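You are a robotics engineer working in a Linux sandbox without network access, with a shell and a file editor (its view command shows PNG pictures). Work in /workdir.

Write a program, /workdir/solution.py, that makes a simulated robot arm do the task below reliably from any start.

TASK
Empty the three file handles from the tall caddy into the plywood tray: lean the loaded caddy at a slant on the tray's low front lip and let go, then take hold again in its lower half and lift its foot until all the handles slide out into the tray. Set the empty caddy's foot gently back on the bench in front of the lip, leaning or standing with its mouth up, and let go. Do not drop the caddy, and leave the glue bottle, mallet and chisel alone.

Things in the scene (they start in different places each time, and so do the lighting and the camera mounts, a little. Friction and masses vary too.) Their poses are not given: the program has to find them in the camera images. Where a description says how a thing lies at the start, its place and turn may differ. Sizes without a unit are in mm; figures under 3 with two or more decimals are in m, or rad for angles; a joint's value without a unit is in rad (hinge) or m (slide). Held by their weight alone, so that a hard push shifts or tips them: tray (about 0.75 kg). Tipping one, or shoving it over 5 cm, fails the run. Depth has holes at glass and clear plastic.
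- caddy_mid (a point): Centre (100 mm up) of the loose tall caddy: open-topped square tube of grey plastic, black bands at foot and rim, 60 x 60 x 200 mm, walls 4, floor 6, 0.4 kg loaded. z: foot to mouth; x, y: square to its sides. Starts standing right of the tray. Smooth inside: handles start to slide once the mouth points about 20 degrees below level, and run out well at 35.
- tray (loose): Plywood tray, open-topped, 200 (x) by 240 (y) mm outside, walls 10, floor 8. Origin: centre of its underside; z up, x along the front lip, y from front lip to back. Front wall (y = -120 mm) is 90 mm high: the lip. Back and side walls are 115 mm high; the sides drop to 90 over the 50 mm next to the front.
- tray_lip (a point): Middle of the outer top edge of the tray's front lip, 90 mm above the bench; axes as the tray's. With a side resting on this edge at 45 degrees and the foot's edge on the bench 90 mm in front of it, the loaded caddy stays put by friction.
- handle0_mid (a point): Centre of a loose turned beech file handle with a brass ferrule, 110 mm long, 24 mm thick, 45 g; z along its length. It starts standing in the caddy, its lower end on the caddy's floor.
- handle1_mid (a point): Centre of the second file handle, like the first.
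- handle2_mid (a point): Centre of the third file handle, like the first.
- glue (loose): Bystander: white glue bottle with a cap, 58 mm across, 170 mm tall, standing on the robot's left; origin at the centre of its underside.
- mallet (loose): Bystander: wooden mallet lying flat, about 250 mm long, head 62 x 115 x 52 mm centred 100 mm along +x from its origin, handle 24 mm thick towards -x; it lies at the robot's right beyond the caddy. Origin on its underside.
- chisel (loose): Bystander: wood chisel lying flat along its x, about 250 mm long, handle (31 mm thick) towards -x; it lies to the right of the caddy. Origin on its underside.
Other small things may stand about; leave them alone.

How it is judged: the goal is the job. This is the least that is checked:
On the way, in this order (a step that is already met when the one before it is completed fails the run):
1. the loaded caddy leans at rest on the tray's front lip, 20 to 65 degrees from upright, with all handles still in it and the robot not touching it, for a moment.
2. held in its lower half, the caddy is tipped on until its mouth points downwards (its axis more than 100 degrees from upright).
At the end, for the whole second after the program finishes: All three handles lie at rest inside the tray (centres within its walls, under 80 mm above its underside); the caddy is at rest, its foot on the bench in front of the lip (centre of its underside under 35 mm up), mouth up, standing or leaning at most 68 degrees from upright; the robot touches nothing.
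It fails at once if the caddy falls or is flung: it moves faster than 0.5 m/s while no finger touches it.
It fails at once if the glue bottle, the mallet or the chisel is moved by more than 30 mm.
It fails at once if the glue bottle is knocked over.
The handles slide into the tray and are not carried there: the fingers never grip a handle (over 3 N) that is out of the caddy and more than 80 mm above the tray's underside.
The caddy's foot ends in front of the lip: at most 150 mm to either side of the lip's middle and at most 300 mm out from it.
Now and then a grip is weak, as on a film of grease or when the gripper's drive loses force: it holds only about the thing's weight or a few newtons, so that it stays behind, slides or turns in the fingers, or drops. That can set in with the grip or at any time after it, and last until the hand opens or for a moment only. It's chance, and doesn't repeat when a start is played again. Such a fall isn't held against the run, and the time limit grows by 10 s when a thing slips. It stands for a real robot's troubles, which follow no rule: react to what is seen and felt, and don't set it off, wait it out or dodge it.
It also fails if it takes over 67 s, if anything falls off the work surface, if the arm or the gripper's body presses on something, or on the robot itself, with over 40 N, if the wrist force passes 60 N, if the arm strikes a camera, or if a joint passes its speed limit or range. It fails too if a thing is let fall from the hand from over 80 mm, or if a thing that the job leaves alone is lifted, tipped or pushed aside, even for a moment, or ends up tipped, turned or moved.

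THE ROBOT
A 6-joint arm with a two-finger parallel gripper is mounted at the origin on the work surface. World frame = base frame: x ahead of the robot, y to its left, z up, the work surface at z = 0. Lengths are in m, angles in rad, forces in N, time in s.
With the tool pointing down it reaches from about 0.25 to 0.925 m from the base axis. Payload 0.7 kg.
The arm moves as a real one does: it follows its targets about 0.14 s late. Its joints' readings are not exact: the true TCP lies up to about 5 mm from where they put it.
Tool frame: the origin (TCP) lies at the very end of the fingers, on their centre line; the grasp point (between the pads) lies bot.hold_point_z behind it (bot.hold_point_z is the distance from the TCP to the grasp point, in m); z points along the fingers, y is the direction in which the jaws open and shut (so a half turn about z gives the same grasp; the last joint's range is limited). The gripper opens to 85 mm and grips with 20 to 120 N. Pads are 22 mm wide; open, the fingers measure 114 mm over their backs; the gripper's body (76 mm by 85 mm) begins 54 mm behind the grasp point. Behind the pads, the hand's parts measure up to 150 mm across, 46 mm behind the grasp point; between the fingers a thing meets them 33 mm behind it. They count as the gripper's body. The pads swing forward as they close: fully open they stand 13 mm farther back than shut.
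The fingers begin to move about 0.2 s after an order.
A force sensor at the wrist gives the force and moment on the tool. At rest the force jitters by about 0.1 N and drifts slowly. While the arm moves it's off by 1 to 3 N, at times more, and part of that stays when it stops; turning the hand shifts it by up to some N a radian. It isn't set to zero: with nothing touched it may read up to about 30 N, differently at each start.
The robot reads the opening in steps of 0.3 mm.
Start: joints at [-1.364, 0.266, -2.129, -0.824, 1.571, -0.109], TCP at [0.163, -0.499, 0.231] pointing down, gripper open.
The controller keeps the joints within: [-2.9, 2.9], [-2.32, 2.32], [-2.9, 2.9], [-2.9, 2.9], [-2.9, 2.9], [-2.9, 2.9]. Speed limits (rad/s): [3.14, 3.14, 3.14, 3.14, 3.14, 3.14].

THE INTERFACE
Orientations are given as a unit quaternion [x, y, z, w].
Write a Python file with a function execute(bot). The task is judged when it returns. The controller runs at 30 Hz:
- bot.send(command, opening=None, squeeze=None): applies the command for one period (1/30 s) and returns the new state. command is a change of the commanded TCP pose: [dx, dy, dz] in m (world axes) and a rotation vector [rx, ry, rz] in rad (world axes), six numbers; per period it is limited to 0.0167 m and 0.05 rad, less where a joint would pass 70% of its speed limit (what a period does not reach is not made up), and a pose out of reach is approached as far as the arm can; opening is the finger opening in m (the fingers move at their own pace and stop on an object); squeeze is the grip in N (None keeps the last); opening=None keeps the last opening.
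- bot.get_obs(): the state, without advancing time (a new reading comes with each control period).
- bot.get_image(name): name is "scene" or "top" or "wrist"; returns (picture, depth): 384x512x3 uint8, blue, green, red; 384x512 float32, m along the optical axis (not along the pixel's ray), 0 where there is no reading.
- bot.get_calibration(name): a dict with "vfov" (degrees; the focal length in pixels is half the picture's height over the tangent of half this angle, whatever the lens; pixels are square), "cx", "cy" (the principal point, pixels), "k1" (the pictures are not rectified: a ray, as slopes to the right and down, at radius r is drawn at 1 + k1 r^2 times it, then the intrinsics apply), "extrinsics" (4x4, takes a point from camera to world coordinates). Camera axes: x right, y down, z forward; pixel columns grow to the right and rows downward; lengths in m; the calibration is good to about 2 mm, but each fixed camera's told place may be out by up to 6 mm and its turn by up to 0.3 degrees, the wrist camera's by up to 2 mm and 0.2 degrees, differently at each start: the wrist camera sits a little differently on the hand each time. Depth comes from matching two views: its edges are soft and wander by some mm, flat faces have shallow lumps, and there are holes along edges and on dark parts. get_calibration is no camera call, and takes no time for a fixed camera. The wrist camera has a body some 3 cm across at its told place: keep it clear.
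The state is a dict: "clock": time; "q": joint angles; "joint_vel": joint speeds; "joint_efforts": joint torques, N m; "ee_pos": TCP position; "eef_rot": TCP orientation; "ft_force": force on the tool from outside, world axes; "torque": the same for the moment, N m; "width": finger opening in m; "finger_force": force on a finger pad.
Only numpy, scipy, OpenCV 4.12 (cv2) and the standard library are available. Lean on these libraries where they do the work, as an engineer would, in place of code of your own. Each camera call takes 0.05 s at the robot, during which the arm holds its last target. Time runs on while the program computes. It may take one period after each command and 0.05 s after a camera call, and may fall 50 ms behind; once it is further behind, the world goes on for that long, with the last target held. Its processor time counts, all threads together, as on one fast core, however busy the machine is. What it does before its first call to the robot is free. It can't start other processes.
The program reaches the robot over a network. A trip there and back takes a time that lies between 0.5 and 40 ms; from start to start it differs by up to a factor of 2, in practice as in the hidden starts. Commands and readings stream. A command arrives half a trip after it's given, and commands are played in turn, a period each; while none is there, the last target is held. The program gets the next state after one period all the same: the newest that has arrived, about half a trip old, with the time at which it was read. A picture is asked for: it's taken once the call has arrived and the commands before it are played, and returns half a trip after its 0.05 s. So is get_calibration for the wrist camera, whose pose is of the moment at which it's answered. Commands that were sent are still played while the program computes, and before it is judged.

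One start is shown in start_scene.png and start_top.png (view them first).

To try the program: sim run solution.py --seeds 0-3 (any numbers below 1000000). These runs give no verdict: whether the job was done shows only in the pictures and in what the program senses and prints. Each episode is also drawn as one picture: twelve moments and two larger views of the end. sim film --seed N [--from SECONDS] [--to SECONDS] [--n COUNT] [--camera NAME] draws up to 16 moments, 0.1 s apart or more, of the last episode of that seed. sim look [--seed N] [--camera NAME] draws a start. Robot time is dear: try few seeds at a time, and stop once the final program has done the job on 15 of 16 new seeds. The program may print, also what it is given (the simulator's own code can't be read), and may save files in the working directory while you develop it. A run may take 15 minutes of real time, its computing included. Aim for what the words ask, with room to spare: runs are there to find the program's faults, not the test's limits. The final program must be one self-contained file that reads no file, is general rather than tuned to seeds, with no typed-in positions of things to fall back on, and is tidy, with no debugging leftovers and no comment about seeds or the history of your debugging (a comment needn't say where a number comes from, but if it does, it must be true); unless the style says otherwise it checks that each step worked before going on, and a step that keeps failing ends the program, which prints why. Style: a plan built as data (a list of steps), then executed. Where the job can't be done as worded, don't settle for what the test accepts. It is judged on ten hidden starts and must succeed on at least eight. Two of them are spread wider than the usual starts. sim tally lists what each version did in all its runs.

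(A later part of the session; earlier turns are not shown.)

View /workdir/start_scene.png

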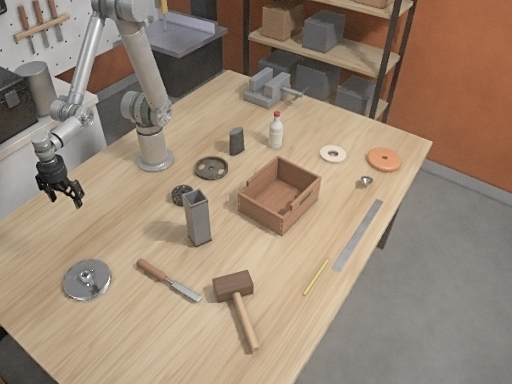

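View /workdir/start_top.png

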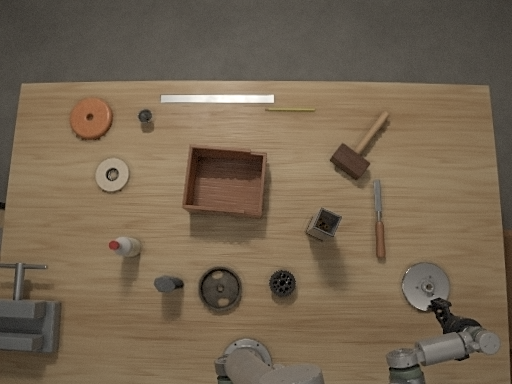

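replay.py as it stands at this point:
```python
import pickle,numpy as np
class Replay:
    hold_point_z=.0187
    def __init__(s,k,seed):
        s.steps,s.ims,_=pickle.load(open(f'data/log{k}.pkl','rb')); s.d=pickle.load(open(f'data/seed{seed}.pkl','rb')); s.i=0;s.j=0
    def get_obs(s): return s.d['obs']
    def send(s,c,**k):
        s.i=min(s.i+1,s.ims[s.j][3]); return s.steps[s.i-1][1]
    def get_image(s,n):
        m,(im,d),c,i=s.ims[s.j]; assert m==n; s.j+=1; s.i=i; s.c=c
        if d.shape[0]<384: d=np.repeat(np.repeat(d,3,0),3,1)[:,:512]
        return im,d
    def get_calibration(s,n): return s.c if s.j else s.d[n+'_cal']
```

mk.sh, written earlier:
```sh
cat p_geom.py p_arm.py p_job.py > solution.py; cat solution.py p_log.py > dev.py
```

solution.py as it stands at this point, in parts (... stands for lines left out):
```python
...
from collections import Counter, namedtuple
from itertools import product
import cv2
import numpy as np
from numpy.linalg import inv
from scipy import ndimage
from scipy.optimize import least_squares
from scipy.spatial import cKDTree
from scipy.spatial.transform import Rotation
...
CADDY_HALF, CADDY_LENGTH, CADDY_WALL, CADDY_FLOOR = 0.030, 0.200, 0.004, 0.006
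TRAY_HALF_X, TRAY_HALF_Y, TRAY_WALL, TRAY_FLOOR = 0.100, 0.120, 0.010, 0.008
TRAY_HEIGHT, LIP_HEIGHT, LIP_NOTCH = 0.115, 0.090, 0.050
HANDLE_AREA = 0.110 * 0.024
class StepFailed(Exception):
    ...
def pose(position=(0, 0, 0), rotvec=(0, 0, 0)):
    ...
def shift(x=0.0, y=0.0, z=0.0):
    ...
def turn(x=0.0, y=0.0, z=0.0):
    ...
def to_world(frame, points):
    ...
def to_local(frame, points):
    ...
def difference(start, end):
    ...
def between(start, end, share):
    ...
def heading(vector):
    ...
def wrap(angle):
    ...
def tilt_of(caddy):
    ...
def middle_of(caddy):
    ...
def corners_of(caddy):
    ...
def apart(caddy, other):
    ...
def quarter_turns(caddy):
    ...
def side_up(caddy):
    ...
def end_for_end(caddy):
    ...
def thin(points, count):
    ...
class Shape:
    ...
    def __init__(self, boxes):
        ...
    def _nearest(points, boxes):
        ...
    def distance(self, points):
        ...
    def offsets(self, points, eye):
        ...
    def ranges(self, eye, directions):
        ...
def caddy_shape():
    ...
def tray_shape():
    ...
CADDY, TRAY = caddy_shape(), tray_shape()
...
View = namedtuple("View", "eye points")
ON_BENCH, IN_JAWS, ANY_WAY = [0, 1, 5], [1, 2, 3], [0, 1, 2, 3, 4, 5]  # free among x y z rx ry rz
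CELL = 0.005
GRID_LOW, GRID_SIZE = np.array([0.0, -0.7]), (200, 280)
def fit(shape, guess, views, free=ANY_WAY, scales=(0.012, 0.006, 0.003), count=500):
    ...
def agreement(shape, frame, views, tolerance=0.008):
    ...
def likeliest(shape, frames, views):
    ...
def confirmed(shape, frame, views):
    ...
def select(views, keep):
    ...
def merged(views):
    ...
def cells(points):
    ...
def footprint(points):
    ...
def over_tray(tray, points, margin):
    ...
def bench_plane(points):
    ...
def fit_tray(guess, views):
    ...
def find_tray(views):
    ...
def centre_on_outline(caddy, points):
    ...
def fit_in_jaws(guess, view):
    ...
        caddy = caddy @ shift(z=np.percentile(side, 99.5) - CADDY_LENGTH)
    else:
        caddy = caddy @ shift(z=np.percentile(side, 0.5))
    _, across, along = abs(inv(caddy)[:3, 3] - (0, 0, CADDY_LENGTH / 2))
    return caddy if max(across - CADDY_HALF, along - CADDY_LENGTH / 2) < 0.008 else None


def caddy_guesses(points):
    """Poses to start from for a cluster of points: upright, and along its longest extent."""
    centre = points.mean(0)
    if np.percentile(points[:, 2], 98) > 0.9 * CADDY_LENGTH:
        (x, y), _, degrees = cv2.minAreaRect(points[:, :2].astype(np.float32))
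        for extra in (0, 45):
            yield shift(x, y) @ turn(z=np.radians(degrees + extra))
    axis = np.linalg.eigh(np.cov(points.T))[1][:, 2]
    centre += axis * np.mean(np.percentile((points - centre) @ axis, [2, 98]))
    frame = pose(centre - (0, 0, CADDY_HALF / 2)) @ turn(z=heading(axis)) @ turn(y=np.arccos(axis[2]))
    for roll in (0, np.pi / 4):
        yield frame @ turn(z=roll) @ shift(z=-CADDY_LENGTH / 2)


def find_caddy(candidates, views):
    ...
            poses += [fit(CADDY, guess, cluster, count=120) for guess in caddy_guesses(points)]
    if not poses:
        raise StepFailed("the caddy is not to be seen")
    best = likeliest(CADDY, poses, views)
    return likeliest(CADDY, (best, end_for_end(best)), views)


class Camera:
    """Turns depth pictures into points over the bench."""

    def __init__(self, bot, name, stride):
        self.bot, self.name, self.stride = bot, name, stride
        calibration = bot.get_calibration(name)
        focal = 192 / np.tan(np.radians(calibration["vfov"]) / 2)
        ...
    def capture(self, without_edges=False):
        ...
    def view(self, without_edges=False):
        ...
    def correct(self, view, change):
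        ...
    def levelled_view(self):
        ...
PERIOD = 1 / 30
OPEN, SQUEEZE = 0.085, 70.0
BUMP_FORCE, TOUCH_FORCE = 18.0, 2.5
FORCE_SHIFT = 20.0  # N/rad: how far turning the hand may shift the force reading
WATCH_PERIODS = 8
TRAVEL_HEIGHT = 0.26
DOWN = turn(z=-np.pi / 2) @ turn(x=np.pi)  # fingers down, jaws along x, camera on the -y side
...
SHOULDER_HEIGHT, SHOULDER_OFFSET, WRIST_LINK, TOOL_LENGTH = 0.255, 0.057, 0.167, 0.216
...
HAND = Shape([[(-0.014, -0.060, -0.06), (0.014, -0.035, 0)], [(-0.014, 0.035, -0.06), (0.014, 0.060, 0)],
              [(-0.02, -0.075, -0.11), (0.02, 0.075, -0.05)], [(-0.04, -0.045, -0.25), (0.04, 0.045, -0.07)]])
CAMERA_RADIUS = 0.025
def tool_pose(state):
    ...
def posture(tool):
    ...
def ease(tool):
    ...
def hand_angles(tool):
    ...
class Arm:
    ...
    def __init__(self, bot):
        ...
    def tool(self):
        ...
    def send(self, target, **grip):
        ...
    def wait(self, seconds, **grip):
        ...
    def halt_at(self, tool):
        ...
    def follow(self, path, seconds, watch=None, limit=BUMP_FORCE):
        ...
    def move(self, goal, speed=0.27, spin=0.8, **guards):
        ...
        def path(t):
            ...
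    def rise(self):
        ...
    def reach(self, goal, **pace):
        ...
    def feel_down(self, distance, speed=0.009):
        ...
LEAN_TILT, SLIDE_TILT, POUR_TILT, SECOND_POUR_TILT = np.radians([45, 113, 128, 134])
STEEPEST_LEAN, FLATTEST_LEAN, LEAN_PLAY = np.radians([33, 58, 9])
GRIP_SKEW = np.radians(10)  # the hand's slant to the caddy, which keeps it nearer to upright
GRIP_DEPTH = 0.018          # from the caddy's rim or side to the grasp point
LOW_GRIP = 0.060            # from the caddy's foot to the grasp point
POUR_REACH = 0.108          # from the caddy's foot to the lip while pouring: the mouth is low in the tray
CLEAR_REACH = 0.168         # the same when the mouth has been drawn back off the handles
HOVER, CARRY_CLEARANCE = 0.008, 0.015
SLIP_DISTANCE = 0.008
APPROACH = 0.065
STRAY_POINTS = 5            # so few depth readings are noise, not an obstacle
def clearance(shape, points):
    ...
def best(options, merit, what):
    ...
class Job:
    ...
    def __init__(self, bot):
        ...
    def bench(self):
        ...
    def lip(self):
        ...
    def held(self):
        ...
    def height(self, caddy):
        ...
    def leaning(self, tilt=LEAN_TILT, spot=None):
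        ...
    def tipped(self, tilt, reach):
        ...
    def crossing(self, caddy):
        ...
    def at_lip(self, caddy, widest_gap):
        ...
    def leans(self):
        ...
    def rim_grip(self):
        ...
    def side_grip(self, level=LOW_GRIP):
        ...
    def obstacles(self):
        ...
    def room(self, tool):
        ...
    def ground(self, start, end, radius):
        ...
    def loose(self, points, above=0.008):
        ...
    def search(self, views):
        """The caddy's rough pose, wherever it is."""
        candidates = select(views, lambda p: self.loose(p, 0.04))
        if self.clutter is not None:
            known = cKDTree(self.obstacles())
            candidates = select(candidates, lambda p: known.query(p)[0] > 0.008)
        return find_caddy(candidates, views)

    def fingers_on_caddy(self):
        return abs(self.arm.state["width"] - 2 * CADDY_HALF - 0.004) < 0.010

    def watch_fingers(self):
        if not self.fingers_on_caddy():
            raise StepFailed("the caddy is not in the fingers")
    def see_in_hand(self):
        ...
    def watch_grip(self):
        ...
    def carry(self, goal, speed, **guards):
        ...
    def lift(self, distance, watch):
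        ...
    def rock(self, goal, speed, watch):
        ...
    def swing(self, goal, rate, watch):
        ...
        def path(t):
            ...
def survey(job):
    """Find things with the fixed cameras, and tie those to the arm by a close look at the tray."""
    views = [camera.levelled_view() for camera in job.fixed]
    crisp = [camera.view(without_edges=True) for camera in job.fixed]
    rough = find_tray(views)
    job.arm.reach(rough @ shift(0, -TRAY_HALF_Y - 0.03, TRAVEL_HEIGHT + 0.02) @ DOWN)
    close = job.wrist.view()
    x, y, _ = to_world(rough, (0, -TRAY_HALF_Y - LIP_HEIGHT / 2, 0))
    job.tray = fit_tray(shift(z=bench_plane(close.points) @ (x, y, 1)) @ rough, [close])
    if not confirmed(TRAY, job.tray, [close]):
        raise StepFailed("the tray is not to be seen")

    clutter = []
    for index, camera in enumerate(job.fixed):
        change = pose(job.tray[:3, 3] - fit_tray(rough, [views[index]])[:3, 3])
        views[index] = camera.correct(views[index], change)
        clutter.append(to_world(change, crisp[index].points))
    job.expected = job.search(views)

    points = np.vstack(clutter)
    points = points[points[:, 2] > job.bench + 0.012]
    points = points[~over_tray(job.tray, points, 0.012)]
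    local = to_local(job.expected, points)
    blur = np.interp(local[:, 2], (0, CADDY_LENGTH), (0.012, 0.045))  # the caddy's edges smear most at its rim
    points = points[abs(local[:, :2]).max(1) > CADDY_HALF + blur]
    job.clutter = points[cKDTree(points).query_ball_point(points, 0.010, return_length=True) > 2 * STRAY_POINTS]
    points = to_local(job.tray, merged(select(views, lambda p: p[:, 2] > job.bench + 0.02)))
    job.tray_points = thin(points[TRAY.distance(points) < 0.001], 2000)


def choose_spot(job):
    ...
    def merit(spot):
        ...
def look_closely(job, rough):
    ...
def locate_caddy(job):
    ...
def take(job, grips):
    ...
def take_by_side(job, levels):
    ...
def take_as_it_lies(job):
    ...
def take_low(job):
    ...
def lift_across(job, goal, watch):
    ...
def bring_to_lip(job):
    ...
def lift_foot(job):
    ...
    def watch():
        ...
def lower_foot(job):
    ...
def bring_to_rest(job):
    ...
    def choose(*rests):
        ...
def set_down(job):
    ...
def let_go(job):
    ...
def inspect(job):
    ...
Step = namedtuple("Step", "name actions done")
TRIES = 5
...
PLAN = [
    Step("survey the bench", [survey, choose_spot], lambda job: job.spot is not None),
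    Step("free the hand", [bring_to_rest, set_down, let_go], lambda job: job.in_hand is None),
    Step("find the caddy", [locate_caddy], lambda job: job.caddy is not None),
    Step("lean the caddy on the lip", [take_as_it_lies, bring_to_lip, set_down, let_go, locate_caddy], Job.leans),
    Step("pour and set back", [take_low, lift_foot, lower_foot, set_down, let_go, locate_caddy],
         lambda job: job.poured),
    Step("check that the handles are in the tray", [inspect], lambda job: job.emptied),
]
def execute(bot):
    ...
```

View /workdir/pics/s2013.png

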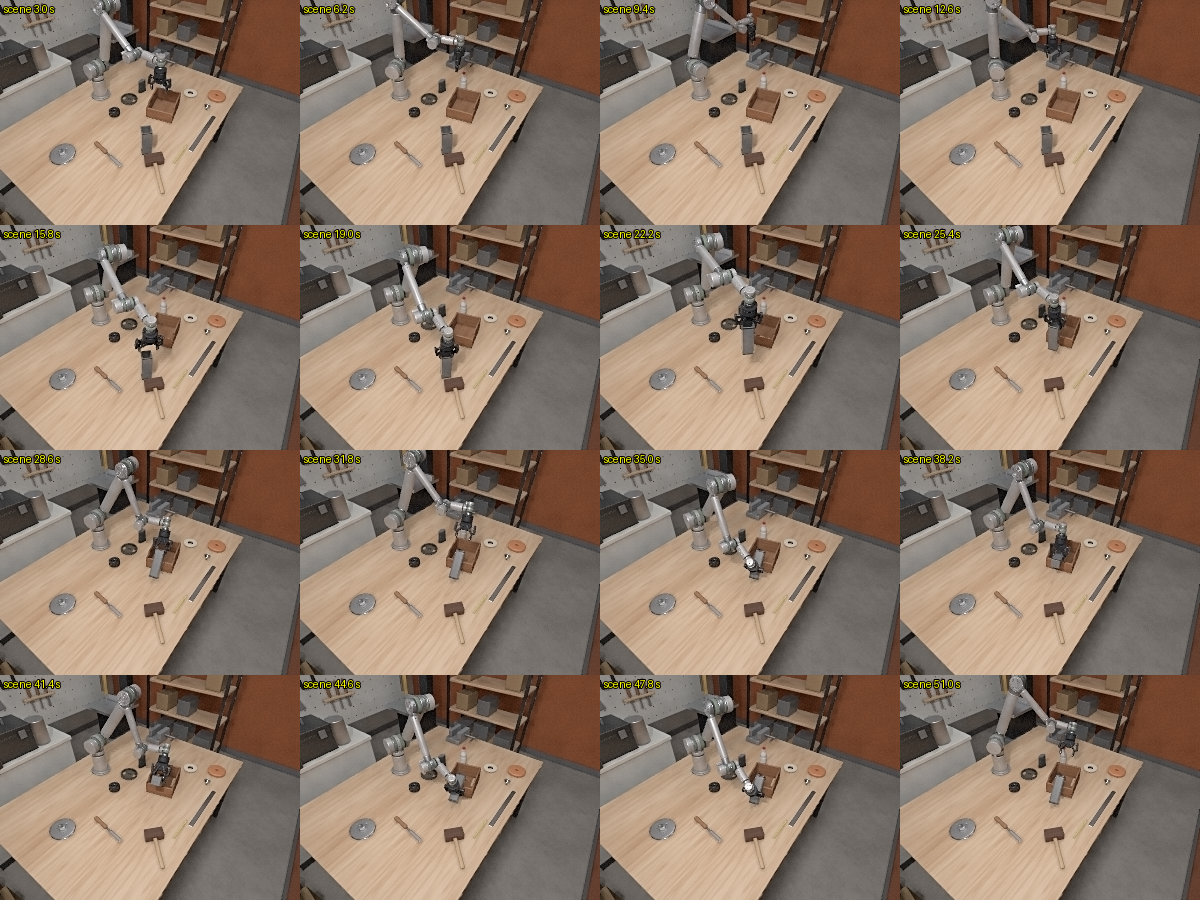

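```bash
cd /workdir; python3 - <<'E'
def rep(a,b):
    global s
    assert a in s,a
    s=s.replace(a,b)
s=open('p_geom.py').read()
a=s.index("def caddy_guesses");b=s.index("class Camera")
s=s[:a]+'''def standing_guesses(points):
    """Upright poses to start a fit from, if the cluster of points is as tall as the caddy."""
    if np.percentile(points[:, 2], 98) > 0.92 * CADDY_LENGTH:
        (x, y), _, degrees = cv2.minAreaRect(points[points[:, 2] > 0.7 * CADDY_LENGTH, :2].astype(np.float32))
        for extra in (0, 30, 60):
            yield shift(x, y) @ turn(z=np.radians(degrees + extra))


def all_guesses(points):
    """Those, and poses along the cluster's longest extent."""
    yield from standing_guesses(points)
    centre = points.mean(0)
    axis = np.linalg.eigh(np.cov(points.T))[1][:, 2]
    centre += axis * np.mean(np.percentile((points - centre) @ axis, [2, 98]))
    frame = pose(centre - (0, 0, CADDY_HALF / 2)) @ turn(z=heading(axis)) @ turn(y=np.arccos(axis[2]))
    for roll in (0, np.pi / 4):
        yield frame @ turn(z=roll) @ shift(z=-CADDY_LENGTH / 2)


def find_caddy(candidates, views, guesses, free):
    """The caddy's pose that suits the views best, of those fitted to the clusters of candidate points."""
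    labels, _ = ndimage.label(footprint(merged(candidates)), np.ones((3, 3)))
    poses = []
    for label, size in Counter(labels[cells(merged(candidates))]).most_common(8):
        cluster = select(candidates, lambda p: labels[cells(p)] == label)
        points = merged(cluster)
        if size > 60 and np.linalg.norm(np.ptp(points, axis=0)) > CADDY_LENGTH / 2:
            poses += [fit(CADDY, guess, cluster, free, count=120) for guess in guesses(points)]
    if not poses:
        raise StepFailed("the caddy is not to be seen")
    return likeliest(CADDY, poses, views)


'''+s[b:]
open('p_geom.py','w').write(s)
s=open('p_job.py').read()
a=s.index('''        """The caddy's rough pose, wherever''');b=s.index("    def fingers_on_caddy")
s=s[:a]+'''        """The caddy's rough pose, however it lies, among the things that the survey did not see."""
        known = cKDTree(self.obstacles())
        candidates = select(select(views, lambda p: self.loose(p, 0.04)), lambda p: known.query(p)[0] > 0.012)
        caddy = find_caddy(candidates, views, all_guesses, ANY_WAY)
        return likeliest(CADDY, (caddy, end_for_end(caddy)), views)

'''+s[b:]
s=s.replace("among the things that the survey did not see","among the points that are not of a known obstacle")
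rep("    job.expected = job.search(views)\n","    job.expected = find_caddy(select(views, lambda p: job.loose(p, 0.065)), views, standing_guesses, ON_BENCH)\n")
open('p_job.py','w').write(s)
E
sh mk.sh; cat > t7.py <<'E'
import solution
from solution import *
from replay import *
lk=solution.likeliest
def spy(sh,fr,v):
    if sh is CADDY and len(fr)>2: print('   ',[(tuple(middle_of(f)[:2].round(2).tolist()),int(np.subtract(*agreement(sh,f,v)))) for f in fr])
    return lk(sh,fr,v)
solution.likeliest=spy
for s,k in enumerate([0,3181878,3296172,3426470,3192439,3281411,3553077,3149841,3501407,3285538,3549946,3251495]):
    if not k: continue
    b=Replay(k,s);j=Job(b);survey(j);choose_spot(j);e=j.expected;locate_caddy(j)
    print(s,j.spot,'%.1f'%(1e3*apart(e,j.caddy)),'ground %.3f'%j.ground(j.caddy[:3,3],j.caddy[:3,3],.06))
    for i in range(5,len(b.ims)):
        if b.ims[i][0]=='top':
            b.j=i;c=j.search([x.view() for x in j.fixed+[j.wrist]]);print('   later search',(to_local(j.lip,c[:3,3])*1e3).round(),np.degrees(tilt_of(c)))
E
python3 t7.py; sim run solution.py --seeds 2013
```

```text
    [((0.49, -0.23), 1450), ((0.49, -0.23), 1445), ((0.49, -0.23), 1450)]
1 0 4.5 ground 0.000
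    [((0.54, -0.11), 1114), ((0.54, -0.11), 1114), ((0.54, -0.11), 1113)]
2 0 5.1 ground 0.000
    [((0.51, -0.17), 1180), ((0.51, -0.17), 1180), ((0.51, -0.17), 1162)]
3 0 6.7 ground 0.000
   later search [  1.  16. 121.] 107.92570037099877
    [((0.56, -0.23), 1236), ((0.56, -0.23), 1230), ((0.56, -0.23), 1235)]
seed 2013: ran (34.62 s, 0.36 s of it while the program computed)
  peaks (forces smoothed over 0.04 s; joint_speed as a share of its limit): {'wrist_N': 9.4, 'joint_speed': 0.37}
  printed:
      0.0 s: survey the bench
      3.2 s: find the caddy
      4.8 s: lean the caddy on the lip
     15.5 s: pour and set back
     31.7 s: check that the handles are in the tray
    Done: the handles are in the tray and the empty caddy leans on the lip.
seed 2013 drawn, picture: /workdir/pics/film_72_2013.png
1 run
Traceback (most recent call last):
  File "/workdir/t7.py", line 11, in <module>
    b=Replay(k,s);j=Job(b);survey(j);choose_spot(j);e=j.expected;locate_caddy(j)
                                                                 ~~~~~~~~~~~~^^^
  File "/workdir/solution.py", line 780, in locate_caddy
    job.caddy = look_closely(job, expected)
                ~~~~~~~~~~~~^^^^^^^^^^^^^^^
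  File "/workdir/solution.py", line 758, in look_closely
    job.arm.reach(best([shift(*middle_of(rough)[:2]) @ turn(z=yaw + a) @ stance for a in around],
    ~~~~~~~~~~~~~^^^^^^^^^^^^^^^^^^^^^^^^^^^^^^^^^^^^^^^^^^^^^^^^^^^^^^^^^^^^^^^^^^^^^^^^^^^^^^^^
  File "/workdir/solution.py", line 496, in reach
    raise StepFailed("the arm cannot reach its goal")
solution.StepFailed: the arm cannot reach its goal
```

```bash
cd /workdir; sed -i 's/^solution.likeliest=spy/Arm.reach=lambda *a,**k:None\nsg=solution.standing_guesses\ndef sg2(p): print("  top %.3f"%np.percentile(p[:,2],98),end=""); return sg(p)\nsolution.standing_guesses=sg2/' t7.py; python3 t7.py
```

```text
  top 0.199  top 0.127  top 0.174  top 0.1211 0 4.5 ground 0.000
  top 0.199  top 0.125  top 0.174  top 0.1212 0 5.1 ground 0.000
  top 0.202  top 0.129  top 0.175  top 0.1243 0 6.7 ground 0.000
  top 0.155   later search [  1.  16. 121.] 107.92570037099877
  top 0.199  top 0.127  top 0.173  top 0.1224 0 5.4 ground 0.000
  top 0.199  top 0.126  top 0.174  top 0.1225 0 6.4 ground 0.000
  top 0.200  top 0.128  top 0.175  top 0.1236 0 6.3 ground 0.000
  top 0.205  top 0.106  top 0.155   later search [  -5. -113.   -0.] 0.6572085986478954
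  top 0.200  top 0.128  top 0.1757 0 6.6 ground 0.000
  top 0.205   later search [ -66. -149.   -1.] 1.771581935461695
  top 0.200  top 0.126  top 0.1728 0 6.7 ground 0.000
  top 0.168  top 0.157   later search [   1. -142.   24.] 53.71497147607621
  top 0.201  top 0.126  top 0.174  top 0.1219 0 7.9 ground 0.000
  top 0.173  top 0.103   later search [   3. -134.   26.] 52.187005356888925
  top 0.199  top 0.125  top 0.174  top 0.12110 0 3.8 ground 0.000
  top 0.160  top 0.163   later search [   6. -162.   24.] 57.239813958695265
  top 0.197  top 0.126  top 0.173  top 0.12211 0 3.7 ground 0.000
```

```bash
cd /workdir; grep -n -i "dbg\|seed" solution.py; sim run solution.py --seeds 3000-3015 > final.txt; grep "^seed.*ran\|stopped\|failed\|Done\|Giving\|Error" final.txt; grep -o "joint_speed': [0-9.]*" final.txt | sort | tail -1; python3 - <<'E'
import cv2,glob,numpy as np
for n,r in enumerate([range(3000,3008),range(3008,3016)]):
    t=[]
    for s in r:
        im=cv2.imread(glob.glob(f'pics/film_*_{s}.png')[0])[675:]
        t.append(cv2.resize(im,None,fx=.7,fy=.7,interpolation=cv2.INTER_AREA))
    cv2.imwrite(f'pics/ends{n}.png',np.vstack([np.hstack(t[i:i+2]) for i in range(0,8,2)]))
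E
sim tally | tail -1
```

View /workdir/pics/ends0.png

View /workdir/pics/ends1.png

```text
seed 3000: ran (31.95 s, 0.37 s of it while the program computed)
    Done: the handles are in the tray and the empty caddy leans on the lip.
seed 3001: ran (39.73 s, 0.39 s of it while the program computed)
     26.9 s: 'pour and set back' failed: the caddy slipped in the fingers
    Done: the handles are in the tray and the empty caddy leans on the lip.
seed 3002: ran (33.13 s, 0.35 s of it while the program computed)
    Done: the handles are in the tray and the empty caddy leans on the lip.
seed 3003: ran (34.33 s, 0.39 s of it while the program computed)
    Done: the handles are in the tray and the empty caddy leans on the lip.
seed 3004: ran (38.09 s, 0.35 s of it while the program computed)
    Done: the handles are in the tray and the empty caddy leans on the lip.
seed 3005: ran (33.62 s, 0.35 s of it while the program computed)
    Done: the handles are in the tray and the empty caddy leans on the lip.
seed 3006: ran (35.1 s, 0.34 s of it while the program computed)
    Done: the handles are in the tray and the empty caddy leans on the lip.
seed 3007: ran (33.54 s, 0.34 s of it while the program computed)
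    Done: the handles are in the tray and the empty caddy leans on the lip.
seed 3008: ran (34.13 s, 0.35 s of it while the program computed)
    Done: the handles are in the tray and the empty caddy leans on the lip.
seed 3009: ran (33.79 s, 0.35 s of it while the program computed)
    Done: the handles are in the tray and the empty caddy leans on the lip.
seed 3010: ran (40.63 s, 0.34 s of it while the program computed)
      6.9 s: 'lean the caddy on the lip' failed: the grip has lost its force
    Done: the handles are in the tray and the empty caddy leans on the lip.
seed 3011: ran (33.42 s, 0.35 s of it while the program computed)
    Done: the handles are in the tray and the empty caddy leans on the lip.
seed 3012: ran (32.51 s, 0.33 s of it while the program computed)
    Done: the handles are in the tray and the empty caddy leans on the lip.
seed 3013: ran (34.93 s, 0.36 s of it while the program computed)
    Done: the handles are in the tray and the empty caddy leans on the lip.
seed 3014: ran (35.08 s, 0.34 s of it while the program computed)
    Done: the handles are in the tray and the empty caddy leans on the lip.
seed 3015: ran (34.49 s, 0.36 s of it while the program computed)
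    Done: the handles are in the tray and the empty caddy leans on the lip.
joint_speed': 0.52
version 14, solution.py as it stands: 17 runs, on seeds 2013,3000-3015; peak wrist force 11 N, highest fall 54 mm, largest shift of a thing to be left alone 1 mm
```

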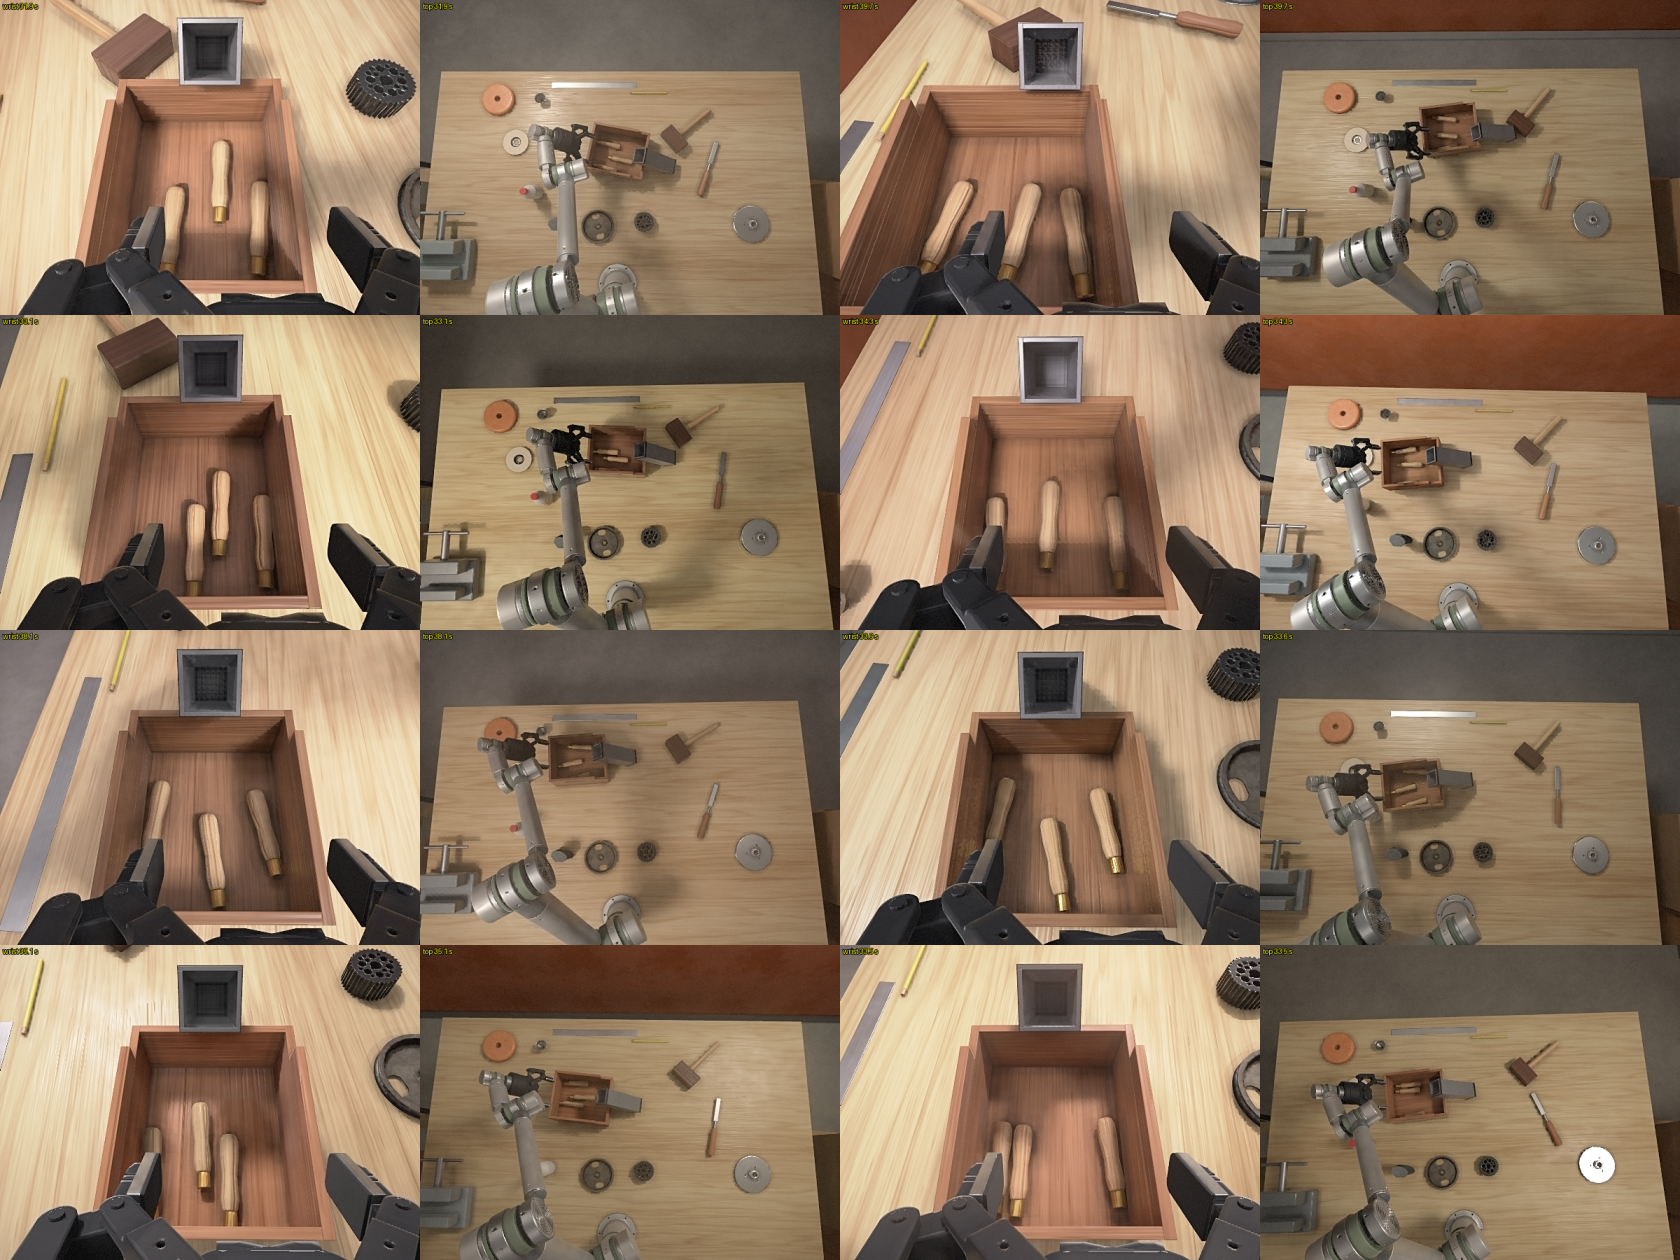

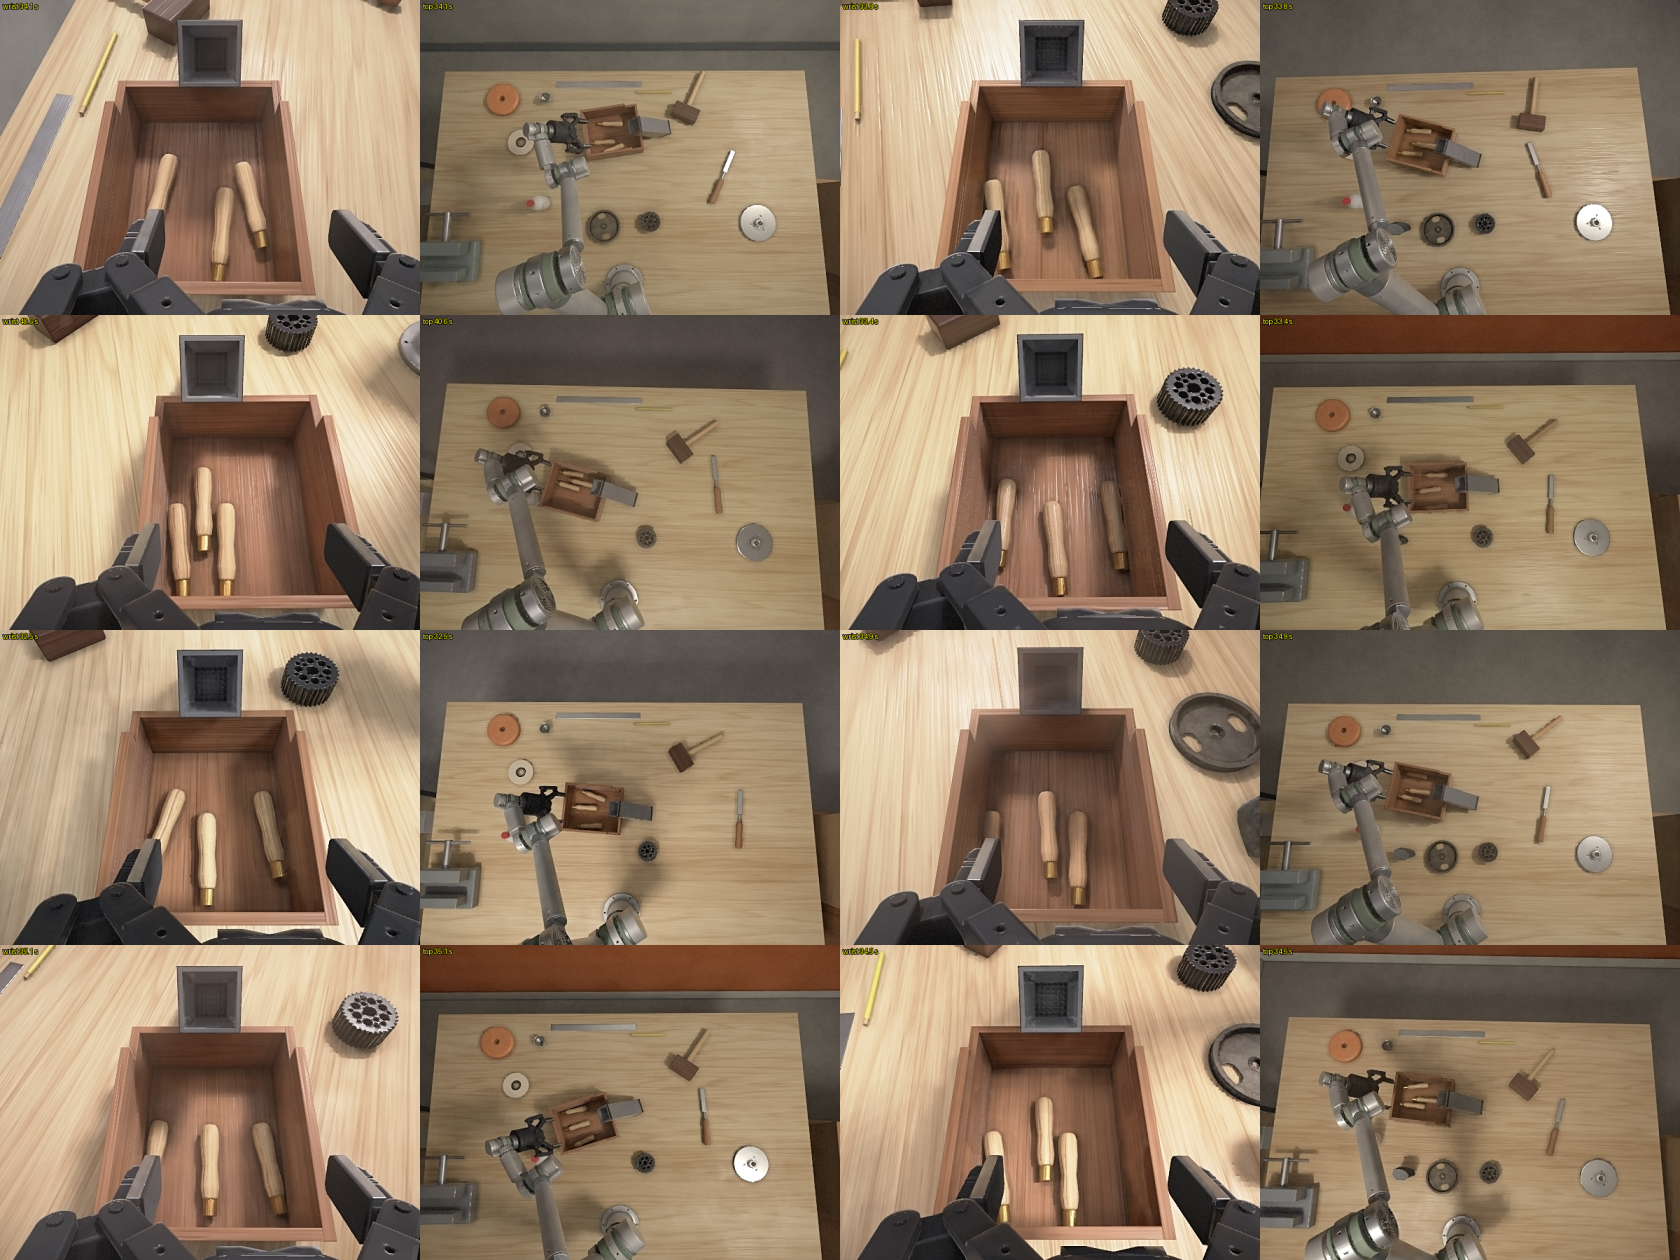

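```bash
cd /workdir; awk '/^seed 3001: /{p=1} /^seed 3002: /{p=0} p' final.txt; p=$(sim film --seed 3001 --from 26 --to 37 --n 16 | sed 's/picture: //'); python3 - "$p" <<'E'
import cv2,sys,numpy as np
im=cv2.imread(sys.argv[1]);t=[]
for r in range(4):
    for c in range(4):
        f=im[r*225:(r+1)*225,c*300:(c+1)*300];x=cv2.resize(f[75:175,105:215],None,fx=3.6,fy=3.6,interpolation=cv2.INTER_CUBIC);x[:12,:70]=f[:12,:70];t.append(x)
cv2.imwrite('pics/s3001.png',np.vstack([np.hstack(t[i:i+4]) for i in range(0,16,4)]))
E
mkdir -p dev; mv p_*.py t[0-9].py t_per.py exp.py dev.py inj.py grab.py viz.py show.py dump.py replay.py mk.sh cases.json solution_v9.bak final.txt data dev/; rm -rf __pycache__; ls; grep -n "^import\|^from\|open(" solution.py
```

View /workdir/pics/s3001.png

```text
seed 3001: ran (39.73 s, 0.39 s of it while the program computed)
  peaks (forces smoothed over 0.04 s; joint_speed as a share of its limit): {'wrist_N': 9.53, 'joint_speed': 0.38}
  printed:
      0.0 s: survey the bench
      3.1 s: find the caddy
      4.6 s: lean the caddy on the lip
     16.2 s: pour and set back
     26.9 s: 'pour and set back' failed: the caddy slipped in the fingers
     26.9 s: free the hand
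     35.4 s: find the caddy
     36.6 s: check that the handles are in the tray
    Done: the handles are in the tray and the empty caddy leans on the lip.
dev
pics
solution.py
start_scene.png
start_top.png
7:from collections import Counter, namedtuple
8:from itertools import product
10:import cv2
11:import numpy as np
12:from numpy.linalg import inv
13:from scipy import ndimage
14:from scipy.optimize import least_squares
15:from scipy.spatial import cKDTree
16:from scipy.spatial.transform import Rotation
```

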